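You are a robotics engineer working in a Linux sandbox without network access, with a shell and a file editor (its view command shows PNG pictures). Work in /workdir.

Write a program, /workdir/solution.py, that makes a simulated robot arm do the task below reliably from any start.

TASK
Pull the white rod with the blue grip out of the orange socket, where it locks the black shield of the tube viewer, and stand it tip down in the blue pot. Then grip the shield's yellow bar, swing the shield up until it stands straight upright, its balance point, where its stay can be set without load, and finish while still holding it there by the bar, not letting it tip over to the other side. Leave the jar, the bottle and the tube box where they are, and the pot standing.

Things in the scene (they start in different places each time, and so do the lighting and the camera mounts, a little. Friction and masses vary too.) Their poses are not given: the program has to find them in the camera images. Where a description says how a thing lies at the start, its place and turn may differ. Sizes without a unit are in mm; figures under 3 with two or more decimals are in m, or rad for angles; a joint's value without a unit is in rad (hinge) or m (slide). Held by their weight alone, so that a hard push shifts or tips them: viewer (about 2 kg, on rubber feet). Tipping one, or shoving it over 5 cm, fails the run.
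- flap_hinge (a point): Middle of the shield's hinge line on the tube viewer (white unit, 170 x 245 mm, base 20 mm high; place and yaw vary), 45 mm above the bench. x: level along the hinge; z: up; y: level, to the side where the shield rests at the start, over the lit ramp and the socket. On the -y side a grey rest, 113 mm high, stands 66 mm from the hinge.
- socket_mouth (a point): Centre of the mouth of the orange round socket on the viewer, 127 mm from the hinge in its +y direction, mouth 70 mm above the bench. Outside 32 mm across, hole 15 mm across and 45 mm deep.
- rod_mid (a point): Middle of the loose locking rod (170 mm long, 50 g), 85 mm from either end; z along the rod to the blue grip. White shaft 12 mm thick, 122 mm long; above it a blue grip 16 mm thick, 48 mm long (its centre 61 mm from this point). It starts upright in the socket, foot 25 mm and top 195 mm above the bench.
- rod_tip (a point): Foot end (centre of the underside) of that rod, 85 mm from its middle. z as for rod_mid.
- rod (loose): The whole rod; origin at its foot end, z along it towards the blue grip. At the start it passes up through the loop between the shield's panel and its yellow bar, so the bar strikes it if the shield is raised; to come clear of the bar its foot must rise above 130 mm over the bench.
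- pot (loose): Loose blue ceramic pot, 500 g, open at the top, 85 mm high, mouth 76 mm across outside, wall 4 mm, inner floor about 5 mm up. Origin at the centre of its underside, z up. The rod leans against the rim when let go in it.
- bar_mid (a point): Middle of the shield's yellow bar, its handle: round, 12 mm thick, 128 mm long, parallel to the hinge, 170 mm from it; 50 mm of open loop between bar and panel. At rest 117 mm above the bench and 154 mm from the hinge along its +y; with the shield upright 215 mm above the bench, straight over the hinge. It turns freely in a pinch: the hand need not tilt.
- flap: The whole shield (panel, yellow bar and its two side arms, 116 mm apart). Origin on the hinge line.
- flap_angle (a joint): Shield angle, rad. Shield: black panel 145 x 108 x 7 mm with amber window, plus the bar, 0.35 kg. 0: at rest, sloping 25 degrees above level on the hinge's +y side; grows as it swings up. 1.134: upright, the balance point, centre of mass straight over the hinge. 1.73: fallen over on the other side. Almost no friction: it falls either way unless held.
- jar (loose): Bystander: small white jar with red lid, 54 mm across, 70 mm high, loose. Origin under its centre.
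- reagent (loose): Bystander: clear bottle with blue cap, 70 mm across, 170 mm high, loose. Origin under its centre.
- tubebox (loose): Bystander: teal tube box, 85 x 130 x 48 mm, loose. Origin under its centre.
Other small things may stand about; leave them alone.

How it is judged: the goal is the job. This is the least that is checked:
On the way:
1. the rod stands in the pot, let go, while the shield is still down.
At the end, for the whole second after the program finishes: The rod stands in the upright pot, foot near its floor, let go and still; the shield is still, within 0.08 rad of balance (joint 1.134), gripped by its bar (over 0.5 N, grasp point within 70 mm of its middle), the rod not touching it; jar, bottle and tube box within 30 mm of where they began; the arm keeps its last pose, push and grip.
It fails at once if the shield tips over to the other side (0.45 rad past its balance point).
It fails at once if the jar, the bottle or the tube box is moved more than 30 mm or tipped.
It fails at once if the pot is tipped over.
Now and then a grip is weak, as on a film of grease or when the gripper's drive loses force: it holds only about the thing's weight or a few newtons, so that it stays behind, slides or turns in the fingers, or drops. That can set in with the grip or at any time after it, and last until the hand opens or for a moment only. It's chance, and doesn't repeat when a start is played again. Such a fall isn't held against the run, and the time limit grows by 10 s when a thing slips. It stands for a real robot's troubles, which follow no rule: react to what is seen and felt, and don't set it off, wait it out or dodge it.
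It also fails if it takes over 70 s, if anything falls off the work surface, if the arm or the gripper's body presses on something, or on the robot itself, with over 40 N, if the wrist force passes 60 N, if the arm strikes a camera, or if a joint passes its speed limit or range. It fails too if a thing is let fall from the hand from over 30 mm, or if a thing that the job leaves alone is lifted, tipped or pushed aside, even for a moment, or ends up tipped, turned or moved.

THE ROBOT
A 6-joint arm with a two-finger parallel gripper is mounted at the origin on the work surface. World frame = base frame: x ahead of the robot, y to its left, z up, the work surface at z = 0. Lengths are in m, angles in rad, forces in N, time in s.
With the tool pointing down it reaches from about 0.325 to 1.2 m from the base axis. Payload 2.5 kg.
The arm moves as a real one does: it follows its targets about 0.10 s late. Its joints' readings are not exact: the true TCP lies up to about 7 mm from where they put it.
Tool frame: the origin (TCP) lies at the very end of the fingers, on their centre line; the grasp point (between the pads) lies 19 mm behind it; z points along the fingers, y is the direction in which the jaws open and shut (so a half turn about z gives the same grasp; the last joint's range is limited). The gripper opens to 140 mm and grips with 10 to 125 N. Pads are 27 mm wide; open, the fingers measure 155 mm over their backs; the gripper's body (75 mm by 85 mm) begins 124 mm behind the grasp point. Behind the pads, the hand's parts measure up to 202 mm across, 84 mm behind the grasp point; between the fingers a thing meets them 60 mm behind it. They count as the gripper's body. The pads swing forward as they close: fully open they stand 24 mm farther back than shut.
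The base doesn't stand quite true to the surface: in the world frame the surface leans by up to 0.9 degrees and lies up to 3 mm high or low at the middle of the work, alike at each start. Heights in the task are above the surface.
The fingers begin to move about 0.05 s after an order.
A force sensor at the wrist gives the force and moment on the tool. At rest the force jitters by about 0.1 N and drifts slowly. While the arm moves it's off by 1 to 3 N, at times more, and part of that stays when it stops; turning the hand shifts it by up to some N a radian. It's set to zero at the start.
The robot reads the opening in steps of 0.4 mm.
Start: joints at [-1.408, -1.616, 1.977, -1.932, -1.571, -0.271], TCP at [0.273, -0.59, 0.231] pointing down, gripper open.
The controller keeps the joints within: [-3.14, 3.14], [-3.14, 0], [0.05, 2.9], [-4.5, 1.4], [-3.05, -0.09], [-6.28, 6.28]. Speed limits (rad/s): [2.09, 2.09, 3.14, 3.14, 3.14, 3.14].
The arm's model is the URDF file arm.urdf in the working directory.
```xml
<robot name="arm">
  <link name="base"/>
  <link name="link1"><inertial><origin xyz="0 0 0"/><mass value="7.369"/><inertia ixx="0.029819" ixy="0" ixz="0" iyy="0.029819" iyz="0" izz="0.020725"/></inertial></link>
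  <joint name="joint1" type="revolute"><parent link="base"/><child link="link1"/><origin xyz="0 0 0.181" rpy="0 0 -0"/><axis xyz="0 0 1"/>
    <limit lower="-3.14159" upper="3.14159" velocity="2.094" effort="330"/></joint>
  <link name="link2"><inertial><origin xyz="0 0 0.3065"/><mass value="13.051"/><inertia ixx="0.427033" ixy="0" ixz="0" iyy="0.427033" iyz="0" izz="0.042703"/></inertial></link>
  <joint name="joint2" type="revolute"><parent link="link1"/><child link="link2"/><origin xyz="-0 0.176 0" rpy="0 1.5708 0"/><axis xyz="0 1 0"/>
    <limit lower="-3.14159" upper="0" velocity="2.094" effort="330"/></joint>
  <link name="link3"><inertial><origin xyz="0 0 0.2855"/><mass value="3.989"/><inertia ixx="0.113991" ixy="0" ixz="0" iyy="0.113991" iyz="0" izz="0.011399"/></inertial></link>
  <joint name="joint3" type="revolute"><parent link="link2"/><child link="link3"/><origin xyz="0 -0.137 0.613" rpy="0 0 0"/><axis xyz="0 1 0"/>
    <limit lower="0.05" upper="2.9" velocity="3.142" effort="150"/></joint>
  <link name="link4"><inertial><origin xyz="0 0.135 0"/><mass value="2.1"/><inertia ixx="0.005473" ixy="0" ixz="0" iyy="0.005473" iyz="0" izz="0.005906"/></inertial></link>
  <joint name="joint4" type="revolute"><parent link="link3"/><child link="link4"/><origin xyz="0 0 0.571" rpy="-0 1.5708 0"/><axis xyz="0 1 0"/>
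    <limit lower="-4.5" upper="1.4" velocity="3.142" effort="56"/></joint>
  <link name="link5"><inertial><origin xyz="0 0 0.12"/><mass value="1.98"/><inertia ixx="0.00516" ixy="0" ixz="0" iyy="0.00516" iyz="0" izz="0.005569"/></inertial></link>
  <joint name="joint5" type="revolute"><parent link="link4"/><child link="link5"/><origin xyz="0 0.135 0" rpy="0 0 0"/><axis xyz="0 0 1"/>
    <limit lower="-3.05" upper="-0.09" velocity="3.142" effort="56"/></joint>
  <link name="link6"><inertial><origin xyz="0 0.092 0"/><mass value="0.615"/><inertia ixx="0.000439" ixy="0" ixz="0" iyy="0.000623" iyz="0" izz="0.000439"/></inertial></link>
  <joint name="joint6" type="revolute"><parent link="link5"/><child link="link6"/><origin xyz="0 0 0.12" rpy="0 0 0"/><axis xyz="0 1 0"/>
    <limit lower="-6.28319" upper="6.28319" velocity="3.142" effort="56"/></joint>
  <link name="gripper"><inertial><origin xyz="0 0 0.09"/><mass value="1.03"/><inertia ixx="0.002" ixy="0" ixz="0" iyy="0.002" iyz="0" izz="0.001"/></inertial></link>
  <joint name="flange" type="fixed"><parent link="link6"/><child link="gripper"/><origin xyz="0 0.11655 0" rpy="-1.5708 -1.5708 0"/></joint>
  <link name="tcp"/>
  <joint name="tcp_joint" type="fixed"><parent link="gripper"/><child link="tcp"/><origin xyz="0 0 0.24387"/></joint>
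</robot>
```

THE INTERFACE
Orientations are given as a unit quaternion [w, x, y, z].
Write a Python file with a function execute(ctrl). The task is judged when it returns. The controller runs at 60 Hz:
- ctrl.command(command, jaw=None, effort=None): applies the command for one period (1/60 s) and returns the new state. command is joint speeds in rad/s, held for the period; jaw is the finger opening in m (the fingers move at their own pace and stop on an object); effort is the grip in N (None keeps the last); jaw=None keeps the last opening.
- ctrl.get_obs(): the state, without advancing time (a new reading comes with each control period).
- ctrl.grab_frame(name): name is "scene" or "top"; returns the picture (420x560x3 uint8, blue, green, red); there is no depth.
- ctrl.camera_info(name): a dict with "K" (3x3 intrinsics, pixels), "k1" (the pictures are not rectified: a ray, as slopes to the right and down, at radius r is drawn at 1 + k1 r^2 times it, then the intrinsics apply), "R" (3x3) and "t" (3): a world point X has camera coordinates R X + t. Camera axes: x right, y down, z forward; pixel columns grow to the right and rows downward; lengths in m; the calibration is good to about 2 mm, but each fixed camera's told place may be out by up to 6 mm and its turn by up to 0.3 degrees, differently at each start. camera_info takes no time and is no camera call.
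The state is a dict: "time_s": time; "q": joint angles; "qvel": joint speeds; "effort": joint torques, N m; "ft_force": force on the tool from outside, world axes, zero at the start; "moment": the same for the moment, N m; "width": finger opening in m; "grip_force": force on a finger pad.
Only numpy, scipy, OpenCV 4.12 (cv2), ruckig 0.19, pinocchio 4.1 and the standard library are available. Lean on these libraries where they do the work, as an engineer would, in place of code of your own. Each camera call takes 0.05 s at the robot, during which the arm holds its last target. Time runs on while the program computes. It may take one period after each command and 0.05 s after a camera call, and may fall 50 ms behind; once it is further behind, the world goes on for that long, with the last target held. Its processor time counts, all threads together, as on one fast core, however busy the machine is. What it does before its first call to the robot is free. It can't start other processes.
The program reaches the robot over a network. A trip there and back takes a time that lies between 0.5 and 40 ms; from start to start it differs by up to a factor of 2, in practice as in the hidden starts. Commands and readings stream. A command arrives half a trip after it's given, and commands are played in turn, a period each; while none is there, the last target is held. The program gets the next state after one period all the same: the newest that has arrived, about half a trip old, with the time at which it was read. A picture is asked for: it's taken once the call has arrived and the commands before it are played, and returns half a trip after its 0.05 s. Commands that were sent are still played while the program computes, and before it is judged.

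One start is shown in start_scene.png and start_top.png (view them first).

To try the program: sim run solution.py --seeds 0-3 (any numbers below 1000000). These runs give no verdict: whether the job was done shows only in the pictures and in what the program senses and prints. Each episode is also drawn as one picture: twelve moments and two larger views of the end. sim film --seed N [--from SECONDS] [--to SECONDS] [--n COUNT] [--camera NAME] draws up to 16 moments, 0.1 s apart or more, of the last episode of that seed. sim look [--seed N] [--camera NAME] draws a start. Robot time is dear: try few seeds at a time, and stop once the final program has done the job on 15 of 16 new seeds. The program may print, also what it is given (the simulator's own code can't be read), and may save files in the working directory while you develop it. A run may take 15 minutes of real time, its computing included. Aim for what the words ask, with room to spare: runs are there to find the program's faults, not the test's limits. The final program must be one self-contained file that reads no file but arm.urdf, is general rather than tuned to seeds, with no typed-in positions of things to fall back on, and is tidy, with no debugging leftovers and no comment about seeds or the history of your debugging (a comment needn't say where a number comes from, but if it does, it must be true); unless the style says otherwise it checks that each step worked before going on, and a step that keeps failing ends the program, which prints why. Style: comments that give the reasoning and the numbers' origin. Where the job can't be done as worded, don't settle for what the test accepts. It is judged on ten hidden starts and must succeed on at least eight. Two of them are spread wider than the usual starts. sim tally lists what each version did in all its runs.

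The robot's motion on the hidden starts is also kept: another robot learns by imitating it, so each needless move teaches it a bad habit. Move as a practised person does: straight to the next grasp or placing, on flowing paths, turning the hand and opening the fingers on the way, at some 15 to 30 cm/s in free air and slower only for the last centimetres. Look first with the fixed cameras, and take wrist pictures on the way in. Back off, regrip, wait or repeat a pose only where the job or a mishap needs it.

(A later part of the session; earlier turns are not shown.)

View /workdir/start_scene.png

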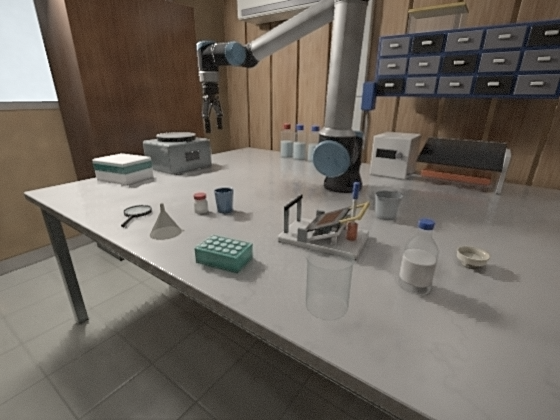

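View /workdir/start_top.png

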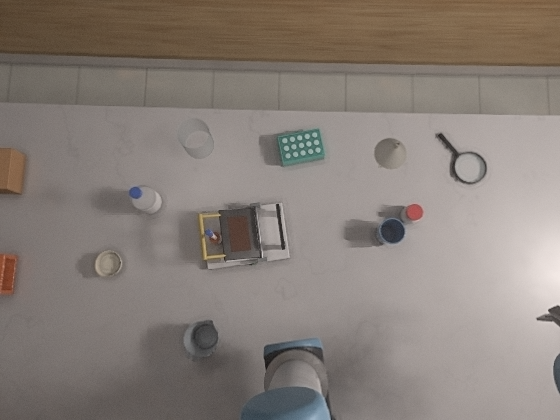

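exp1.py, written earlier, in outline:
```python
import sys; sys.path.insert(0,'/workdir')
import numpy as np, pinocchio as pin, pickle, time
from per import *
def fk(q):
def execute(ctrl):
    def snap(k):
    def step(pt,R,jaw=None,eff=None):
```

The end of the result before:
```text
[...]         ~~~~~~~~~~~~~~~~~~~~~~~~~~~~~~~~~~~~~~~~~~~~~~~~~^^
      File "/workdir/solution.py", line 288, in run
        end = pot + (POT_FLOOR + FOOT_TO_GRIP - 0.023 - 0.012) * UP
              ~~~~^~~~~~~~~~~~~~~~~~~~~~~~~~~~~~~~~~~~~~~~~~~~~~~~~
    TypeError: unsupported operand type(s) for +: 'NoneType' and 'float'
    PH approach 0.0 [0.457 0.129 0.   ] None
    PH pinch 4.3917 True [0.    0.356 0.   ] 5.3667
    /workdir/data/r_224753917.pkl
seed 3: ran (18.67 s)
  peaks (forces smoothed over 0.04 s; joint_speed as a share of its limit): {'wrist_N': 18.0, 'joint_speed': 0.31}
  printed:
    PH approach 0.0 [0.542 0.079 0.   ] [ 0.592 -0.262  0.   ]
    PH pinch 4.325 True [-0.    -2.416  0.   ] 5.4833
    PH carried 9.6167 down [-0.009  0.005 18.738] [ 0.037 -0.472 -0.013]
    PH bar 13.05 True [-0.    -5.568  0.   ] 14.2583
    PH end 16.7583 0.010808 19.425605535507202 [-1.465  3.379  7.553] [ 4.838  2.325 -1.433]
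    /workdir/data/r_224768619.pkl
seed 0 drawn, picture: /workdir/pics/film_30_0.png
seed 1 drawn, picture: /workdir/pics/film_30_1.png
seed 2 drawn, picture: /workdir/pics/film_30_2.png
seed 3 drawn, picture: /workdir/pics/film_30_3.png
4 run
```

View /workdir/pics/film_30_3.png

```bash
cd /workdir; cat > /tmp/log.py <<'E'
import sys; sys.path.insert(0,'/workdir')
import pickle,numpy as np,pinocchio as pin
from exp1 import fk
np.set_printoptions(precision=2,suppress=True,linewidth=200,floatmode='fixed')
d=pickle.load(open(sys.argv[1],'rb')); a,b,n=float(sys.argv[2]),float(sys.argv[3]),int(sys.argv[4])
for o in [o for o in d['L'] if a<=o['time_s']<=b][::n]:
    p,R=fk(o['q']); m=R.T@o['moment']
    print('%.2f'%o['time_s'],p*1000,R.T@o['ft_force'],np.array([m[1],-m[0]])/.225,'w %.1f jaw %s g %.1f'%(o['width']*1000,o['jaw'] and round(o['jaw']*1000,1),o['grip_force']))
E
python3 /tmp/log.py data/r_224768619.pkl 9.2 10.2 2;echo; python3 /tmp/log.py data/r_224768619.pkl 13 18 5
python3 - <<'E'
import pickle,numpy as np,solution as S,cv2
r=[]
for i in (2,13,21,20,6,15):
    d=pickle.load(open(f'data/s{i:02d}.pkl','rb')); T=S.View(d['top'][0],d['top_info'])
    r.append(cv2.vconcat([d['top'][0][150:330,330:480],cv2.cvtColor(np.clip(S.smooth(T.blue)*1000+50,0,255).astype(np.uint8),8)[150:330,330:480]]))
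cv2.imwrite('/tmp/z.png',cv2.resize(cv2.hconcat(r),None,fx=2,fy=2))
E
```

View /tmp/z.png

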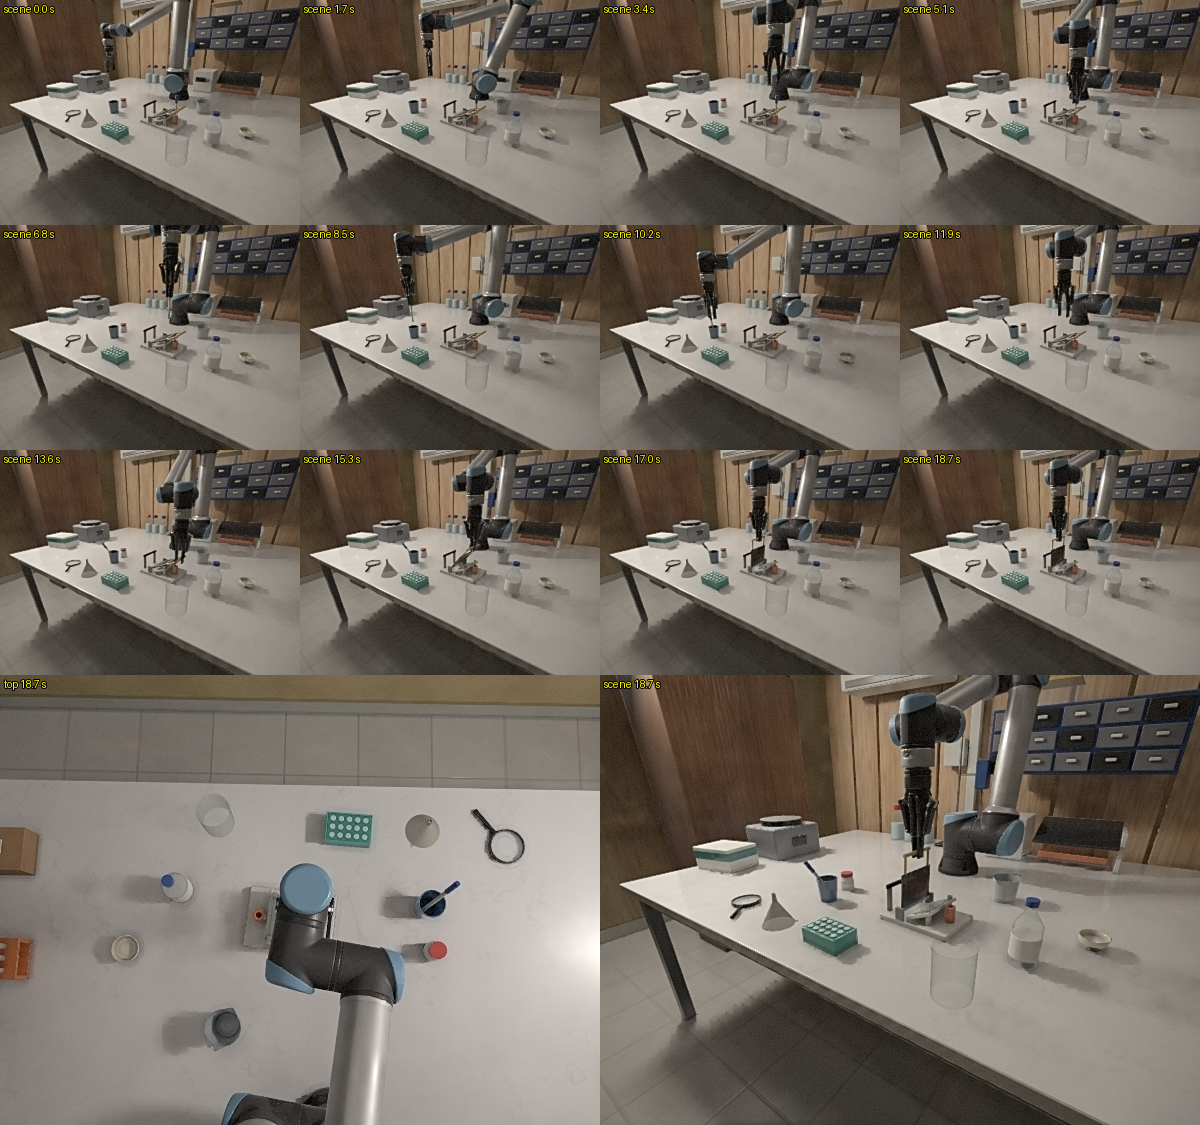

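```text
9.20 [ 591.91 -262.18  149.01] [-0.18  0.03  1.60] [ 0.03 -0.05] w 15.1 jaw 0.0 g 19.4
9.23 [ 591.89 -262.15  146.98] [-0.21 -0.18  1.65] [ 0.02 -0.05] w 15.1 jaw 0.0 g 19.4
9.27 [ 591.91 -262.17  145.46] [-0.58 -0.07  1.15] [ 0.03 -0.06] w 15.1 jaw 0.0 g 19.4
9.30 [ 591.96 -262.20  144.22] [-0.41  0.32  0.42] [ 0.04 -0.07] w 15.1 jaw 0.0 g 19.4
9.33 [ 592.01 -262.25  143.16] [-0.44  0.52  0.62] [0.05 0.03] w 15.1 jaw 0.0 g 19.4
9.37 [ 592.05 -262.27  142.15] [-0.60 -0.04  0.64] [ 0.05 -0.02] w 15.1 jaw 0.0 g 19.4
9.40 [ 592.07 -262.29  141.16] [-0.42  0.22  0.44] [ 0.03 -0.03] w 15.1 jaw 0.0 g 19.4
9.43 [ 592.09 -262.30  140.17] [-0.62  0.09  0.51] [ 0.04 -0.04] w 15.1 jaw 0.0 g 19.4
9.47 [ 592.10 -262.31  139.19] [-0.30  0.32  0.30] [ 0.01 -0.05] w 15.1 jaw 0.0 g 19.4
9.50 [ 592.11 -262.32  138.20] [0.12 0.58 0.12] [ 0.05 -0.02] w 15.1 jaw 0.0 g 19.4
9.53 [ 592.11 -262.32  137.20] [-0.37  0.16  0.17] [ 0.01 -0.04] w 15.1 jaw 0.0 g 19.4
9.57 [ 592.11 -262.33  136.21] [-0.01  0.51  0.06] [ 0.04 -0.04] w 15.1 jaw 0.0 g 19.4
9.60 [ 592.11 -262.32  135.21] [-0.37  0.24  0.32] [ 0.08 -0.06] w 15.1 jaw 0.0 g 19.4
9.63 [ 592.33 -262.47  134.49] [ -1.53  -1.75 -19.79] [-2.14 -3.77] w 15.1 jaw 0.0 g 21.4
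9.67 [ 592.89 -262.86  134.43] [ -1.00  -2.01 -23.13] [-3.27 -5.59] w 15.1 jaw 48.0 g 22.2
9.70 [ 592.88 -262.83  134.69] [ 0.08  0.36 -2.03] [ 0.31 -0.23] w 16.2 jaw 48.0 g 2.6
9.73 [ 592.50 -262.59  134.66] [-0.34  0.14  0.18] [-0.13 -0.15] w 23.2 jaw 48.0 g 0.0
9.77 [ 592.29 -262.45  134.66] [-0.23 -0.04 -0.12] [-0.09 -0.11] w 31.3 jaw 48.0 g 0.0
9.80 [ 592.23 -262.41  134.71] [-0.27  0.11  0.05] [ 0.02 -0.04] w 39.8 jaw 48.0 g 0.0
9.83 [ 592.19 -262.38  134.75] [-0.24  0.18  0.06] [-0.01 -0.08] w 46.7 jaw 48.0 g 0.0
9.87 [ 592.17 -262.36  134.75] [-0.36  0.00  0.11] [ 0.03 -0.08] w 47.9 jaw 48.0 g 0.0
9.90 [ 592.15 -262.35  134.76] [-0.24  0.11  0.03] [ 0.02 -0.02] w 47.9 jaw 48.0 g 0.0
9.93 [ 592.14 -262.35  134.78] [-0.32  0.33  0.12] [ 0.06 -0.03] w 47.9 jaw 48.0 g 0.0
9.97 [ 592.10 -262.32  134.91] [-0.06  0.34  0.78] [ 0.05 -0.04] w 47.9 jaw 48.0 g 0.0
10.00 [ 592.04 -262.27  135.29] [-0.27  0.14  1.04] [ 0.05 -0.05] w 47.9 jaw 48.0 g 0.0
10.03 [ 592.00 -262.24  136.12] [-0.43 -0.40  1.42] [0.04 0.00] w 47.9 jaw 48.0 g 0.0
10.07 [ 591.94 -262.20  137.57] [-0.11 -0.53  1.55] [ 0.03 -0.05] w 47.9 jaw 48.0 g 0.0
10.10 [ 591.89 -262.16  139.77] [-0.04 -0.30  1.51] [ 0.02 -0.07] w 47.9 jaw 48.0 g 0.0
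10.13 [ 591.87 -262.14  142.77] [-0.73 -0.13  1.15] [ 0.01 -0.04] w 47.9 jaw 48.0 g 0.0
10.17 [ 591.87 -262.15  146.48] [-0.48 -0.33  1.40] [-0.02 -0.06] w 47.9 jaw 48.0 g 0.0
10.20 [ 591.92 -262.19  150.79] [-0.61 -0.14  0.52] [ 0.03 -0.04] w 47.9 jaw 48.0 g 0.0

13.00 [555.51 232.27  96.07] [-0.16 -0.02  0.68] [ 0.03 -0.13] w 47.9 jaw 48.0 g 0.0
13.21 [555.73 232.31  95.82] [-0.31 -0.11  0.08] [ 0.04 -0.19] w 47.9 jaw 46.3 g 0.0
13.29 [555.74 232.31  95.83] [-0.23  0.09  0.23] [ 0.02 -0.12] w 45.2 jaw 42.2 g 0.0
13.38 [555.74 232.32  95.84] [-0.25  0.01  0.12] [ 0.01 -0.14] w 41.3 jaw 38.0 g 0.0
13.46 [555.75 232.31  95.85] [-0.10  0.00  0.26] [ 0.02 -0.17] w 37.1 jaw 33.8 g 0.0
13.54 [555.74 232.32  95.84] [-0.31  0.02  0.30] [ 0.06 -0.16] w 32.8 jaw 29.7 g 0.0
13.62 [555.75 232.32  95.85] [-0.20  0.13  0.20] [ 0.04 -0.13] w 28.6 jaw 25.5 g 0.0
13.71 [555.75 232.33  95.84] [-0.53 -4.19 -0.83] [-0.20 -7.08] w 24.7 jaw 21.3 g 2.4
13.79 [555.92 232.96  96.04] [-0.61 -5.04 -0.93] [-0.33 -8.38] w 21.2 jaw 20.9 g 2.8
13.88 [555.94 233.74  95.94] [-0.42  0.69  0.25] [0.06 0.00] w 20.8 jaw 20.5 g 0.0
13.96 [556.00 234.99  95.86] [-0.43 -0.23  0.04] [ 0.04 -0.29] w 20.1 jaw 17.6 g 0.0
14.04 [556.05 235.62  95.85] [-0.39 -0.59  0.03] [ 0.05 -1.53] w 16.6 jaw 13.4 g 0.7
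14.12 [556.22 236.41  96.05] [-0.77 -5.77 -1.00] [-0.53 -8.68] w 13.1 jaw 9.9 g 2.8
14.21 [556.25 237.02  96.00] [ 0.15 -1.19  0.17] [ 0.98 -2.18] w 10.8 jaw 3.2 g 19.6
14.29 [556.29 237.27  95.93] [-0.77  6.24 -2.41] [-1.05  9.34] w 10.8 jaw 0.0 g 19.9
14.38 [556.29 237.20  95.95] [-0.36  5.50 -1.38] [-0.15  8.39] w 10.8 jaw 0.0 g 19.8
14.46 [556.12 236.53  96.94] [ 2.91 -1.76  2.50] [ 4.77 -2.24] w 10.8 jaw 0.0 g 19.6
14.54 [555.98 234.44 101.05] [ 0.18 -6.55  0.71] [  0.77 -10.58] w 10.8 jaw 0.0 g 19.9
14.62 [555.73 231.19 107.54] [-2.44 -6.59 -0.36] [ -3.90 -11.26] w 10.8 jaw 0.0 g 19.9
14.71 [555.30 227.34 114.76] [-2.73 -3.86  1.26] [-3.21 -6.65] w 10.8 jaw 0.0 g 19.6
14.79 [554.75 223.04 122.00] [-0.31 -0.43  3.27] [ 0.09 -1.76] w 10.8 jaw 0.0 g 19.4
14.88 [554.20 218.33 128.93] [ 0.19 -0.44  2.96] [ 0.90 -2.19] w 10.8 jaw 0.0 g 19.4
14.96 [553.73 213.28 135.50] [-1.34 -4.24  0.90] [-1.68 -6.54] w 10.8 jaw 0.0 g 19.6
15.04 [553.23 207.98 141.82] [-3.30 -5.45 -1.43] [ -3.98 -10.15] w 10.8 jaw 0.0 g 19.7
15.12 [552.64 202.41 148.02] [-1.62 -5.60 -1.85] [-2.92 -9.30] w 10.8 jaw 0.0 g 19.6
15.21 [551.93 196.52 154.05] [-0.68 -3.67  0.28] [ 0.40 -6.15] w 10.8 jaw 0.0 g 19.4
15.29 [551.24 190.34 159.75] [ 0.38 -1.18  1.20] [ 1.94 -3.89] w 10.8 jaw 0.0 g 19.4
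15.38 [550.65 183.93 165.01] [-0.03 -4.87 -1.12] [-0.63 -7.37] w 10.8 jaw 0.0 g 19.6
15.46 [550.09 177.31 169.92] [-3.02 -5.41 -3.95] [-4.26 -9.87] w 10.8 jaw 0.0 g 19.7
15.54 [549.40 170.47 174.61] [-2.01 -5.74 -4.26] [-3.89 -9.83] w 10.8 jaw 0.0 g 19.7
15.62 [548.55 163.35 179.10] [ 0.83 -4.22 -1.94] [ 0.40 -6.83] w 10.8 jaw 0.0 g 19.4
15.71 [547.73 155.99 183.21] [ 2.50 -3.19 -0.69] [ 2.83 -5.79] w 10.8 jaw 0.0 g 19.5
15.79 [547.07 148.51 186.82] [ 0.22 -3.84 -2.61] [-0.40 -6.78] w 10.8 jaw 0.0 g 19.6
15.88 [546.45 140.90 190.02] [-2.14 -2.59 -3.72] [-3.62 -5.66] w 10.8 jaw 0.0 g 19.6
15.96 [545.64 133.04 192.82] [-0.94 -3.26 -4.46] [-1.82 -6.62] w 10.8 jaw 0.0 g 19.7
16.04 [544.80 125.08 195.42] [-0.59 -2.40 -3.33] [ 0.45 -5.78] w 10.8 jaw 0.0 g 19.5
16.12 [544.00 117.01 197.59] [-0.23 -3.41 -4.76] [ 0.37 -6.47] w 10.8 jaw 0.0 g 19.6
16.21 [543.19 108.84 199.17] [ 1.17 -2.58 -4.54] [ 0.91 -5.32] w 10.8 jaw 0.0 g 19.9
16.29 [542.42 100.65 200.32] [-0.17 -1.62 -4.76] [ 0.01 -4.38] w 10.8 jaw 0.0 g 19.9
16.38 [541.78  93.46 201.10] [-0.29 -0.16 -0.72] [ 0.02 -2.80] w 10.8 jaw 0.0 g 19.6
16.46 [541.33  89.39 201.44] [ 0.53 -1.00 -1.92] [ 1.36 -3.15] w 10.8 jaw 0.0 g 19.8
16.54 [541.22  88.20 201.62] [ 2.16 -0.94  1.51] [ 3.81 -2.79] w 10.8 jaw 0.0 g 19.4
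16.62 [541.18  88.01 201.63] [ 2.75 -1.20  1.89] [ 4.58 -2.94] w 10.8 jaw 0.0 g 19.4
16.71 [541.17  88.00 201.62] [ 2.73 -1.19  1.86] [ 4.63 -2.93] w 10.8 jaw 0.0 g 19.4
16.79 [541.17  88.00 201.63] [ 2.71 -1.26  1.85] [ 4.62 -2.81] w 10.8 jaw None g 19.4
16.88 [541.17  88.01 201.63] [ 2.78 -1.21  2.02] [ 4.64 -2.81] w 10.8 jaw None g 19.4
16.96 [541.17  88.01 201.63] [ 2.76 -1.16  1.79] [ 4.63 -2.85] w 10.8 jaw None g 19.4
17.04 [541.17  88.01 201.62] [ 2.66 -1.22  1.80] [ 4.61 -2.84] w 10.8 jaw None g 19.4
17.12 [541.17  88.01 201.62] [ 2.76 -0.99  1.87] [ 4.60 -2.84] w 10.8 jaw None g 19.4
17.21 [541.17  88.01 201.63] [ 2.85 -1.11  1.87] [ 4.59 -2.84] w 10.8 jaw None g 19.4
```

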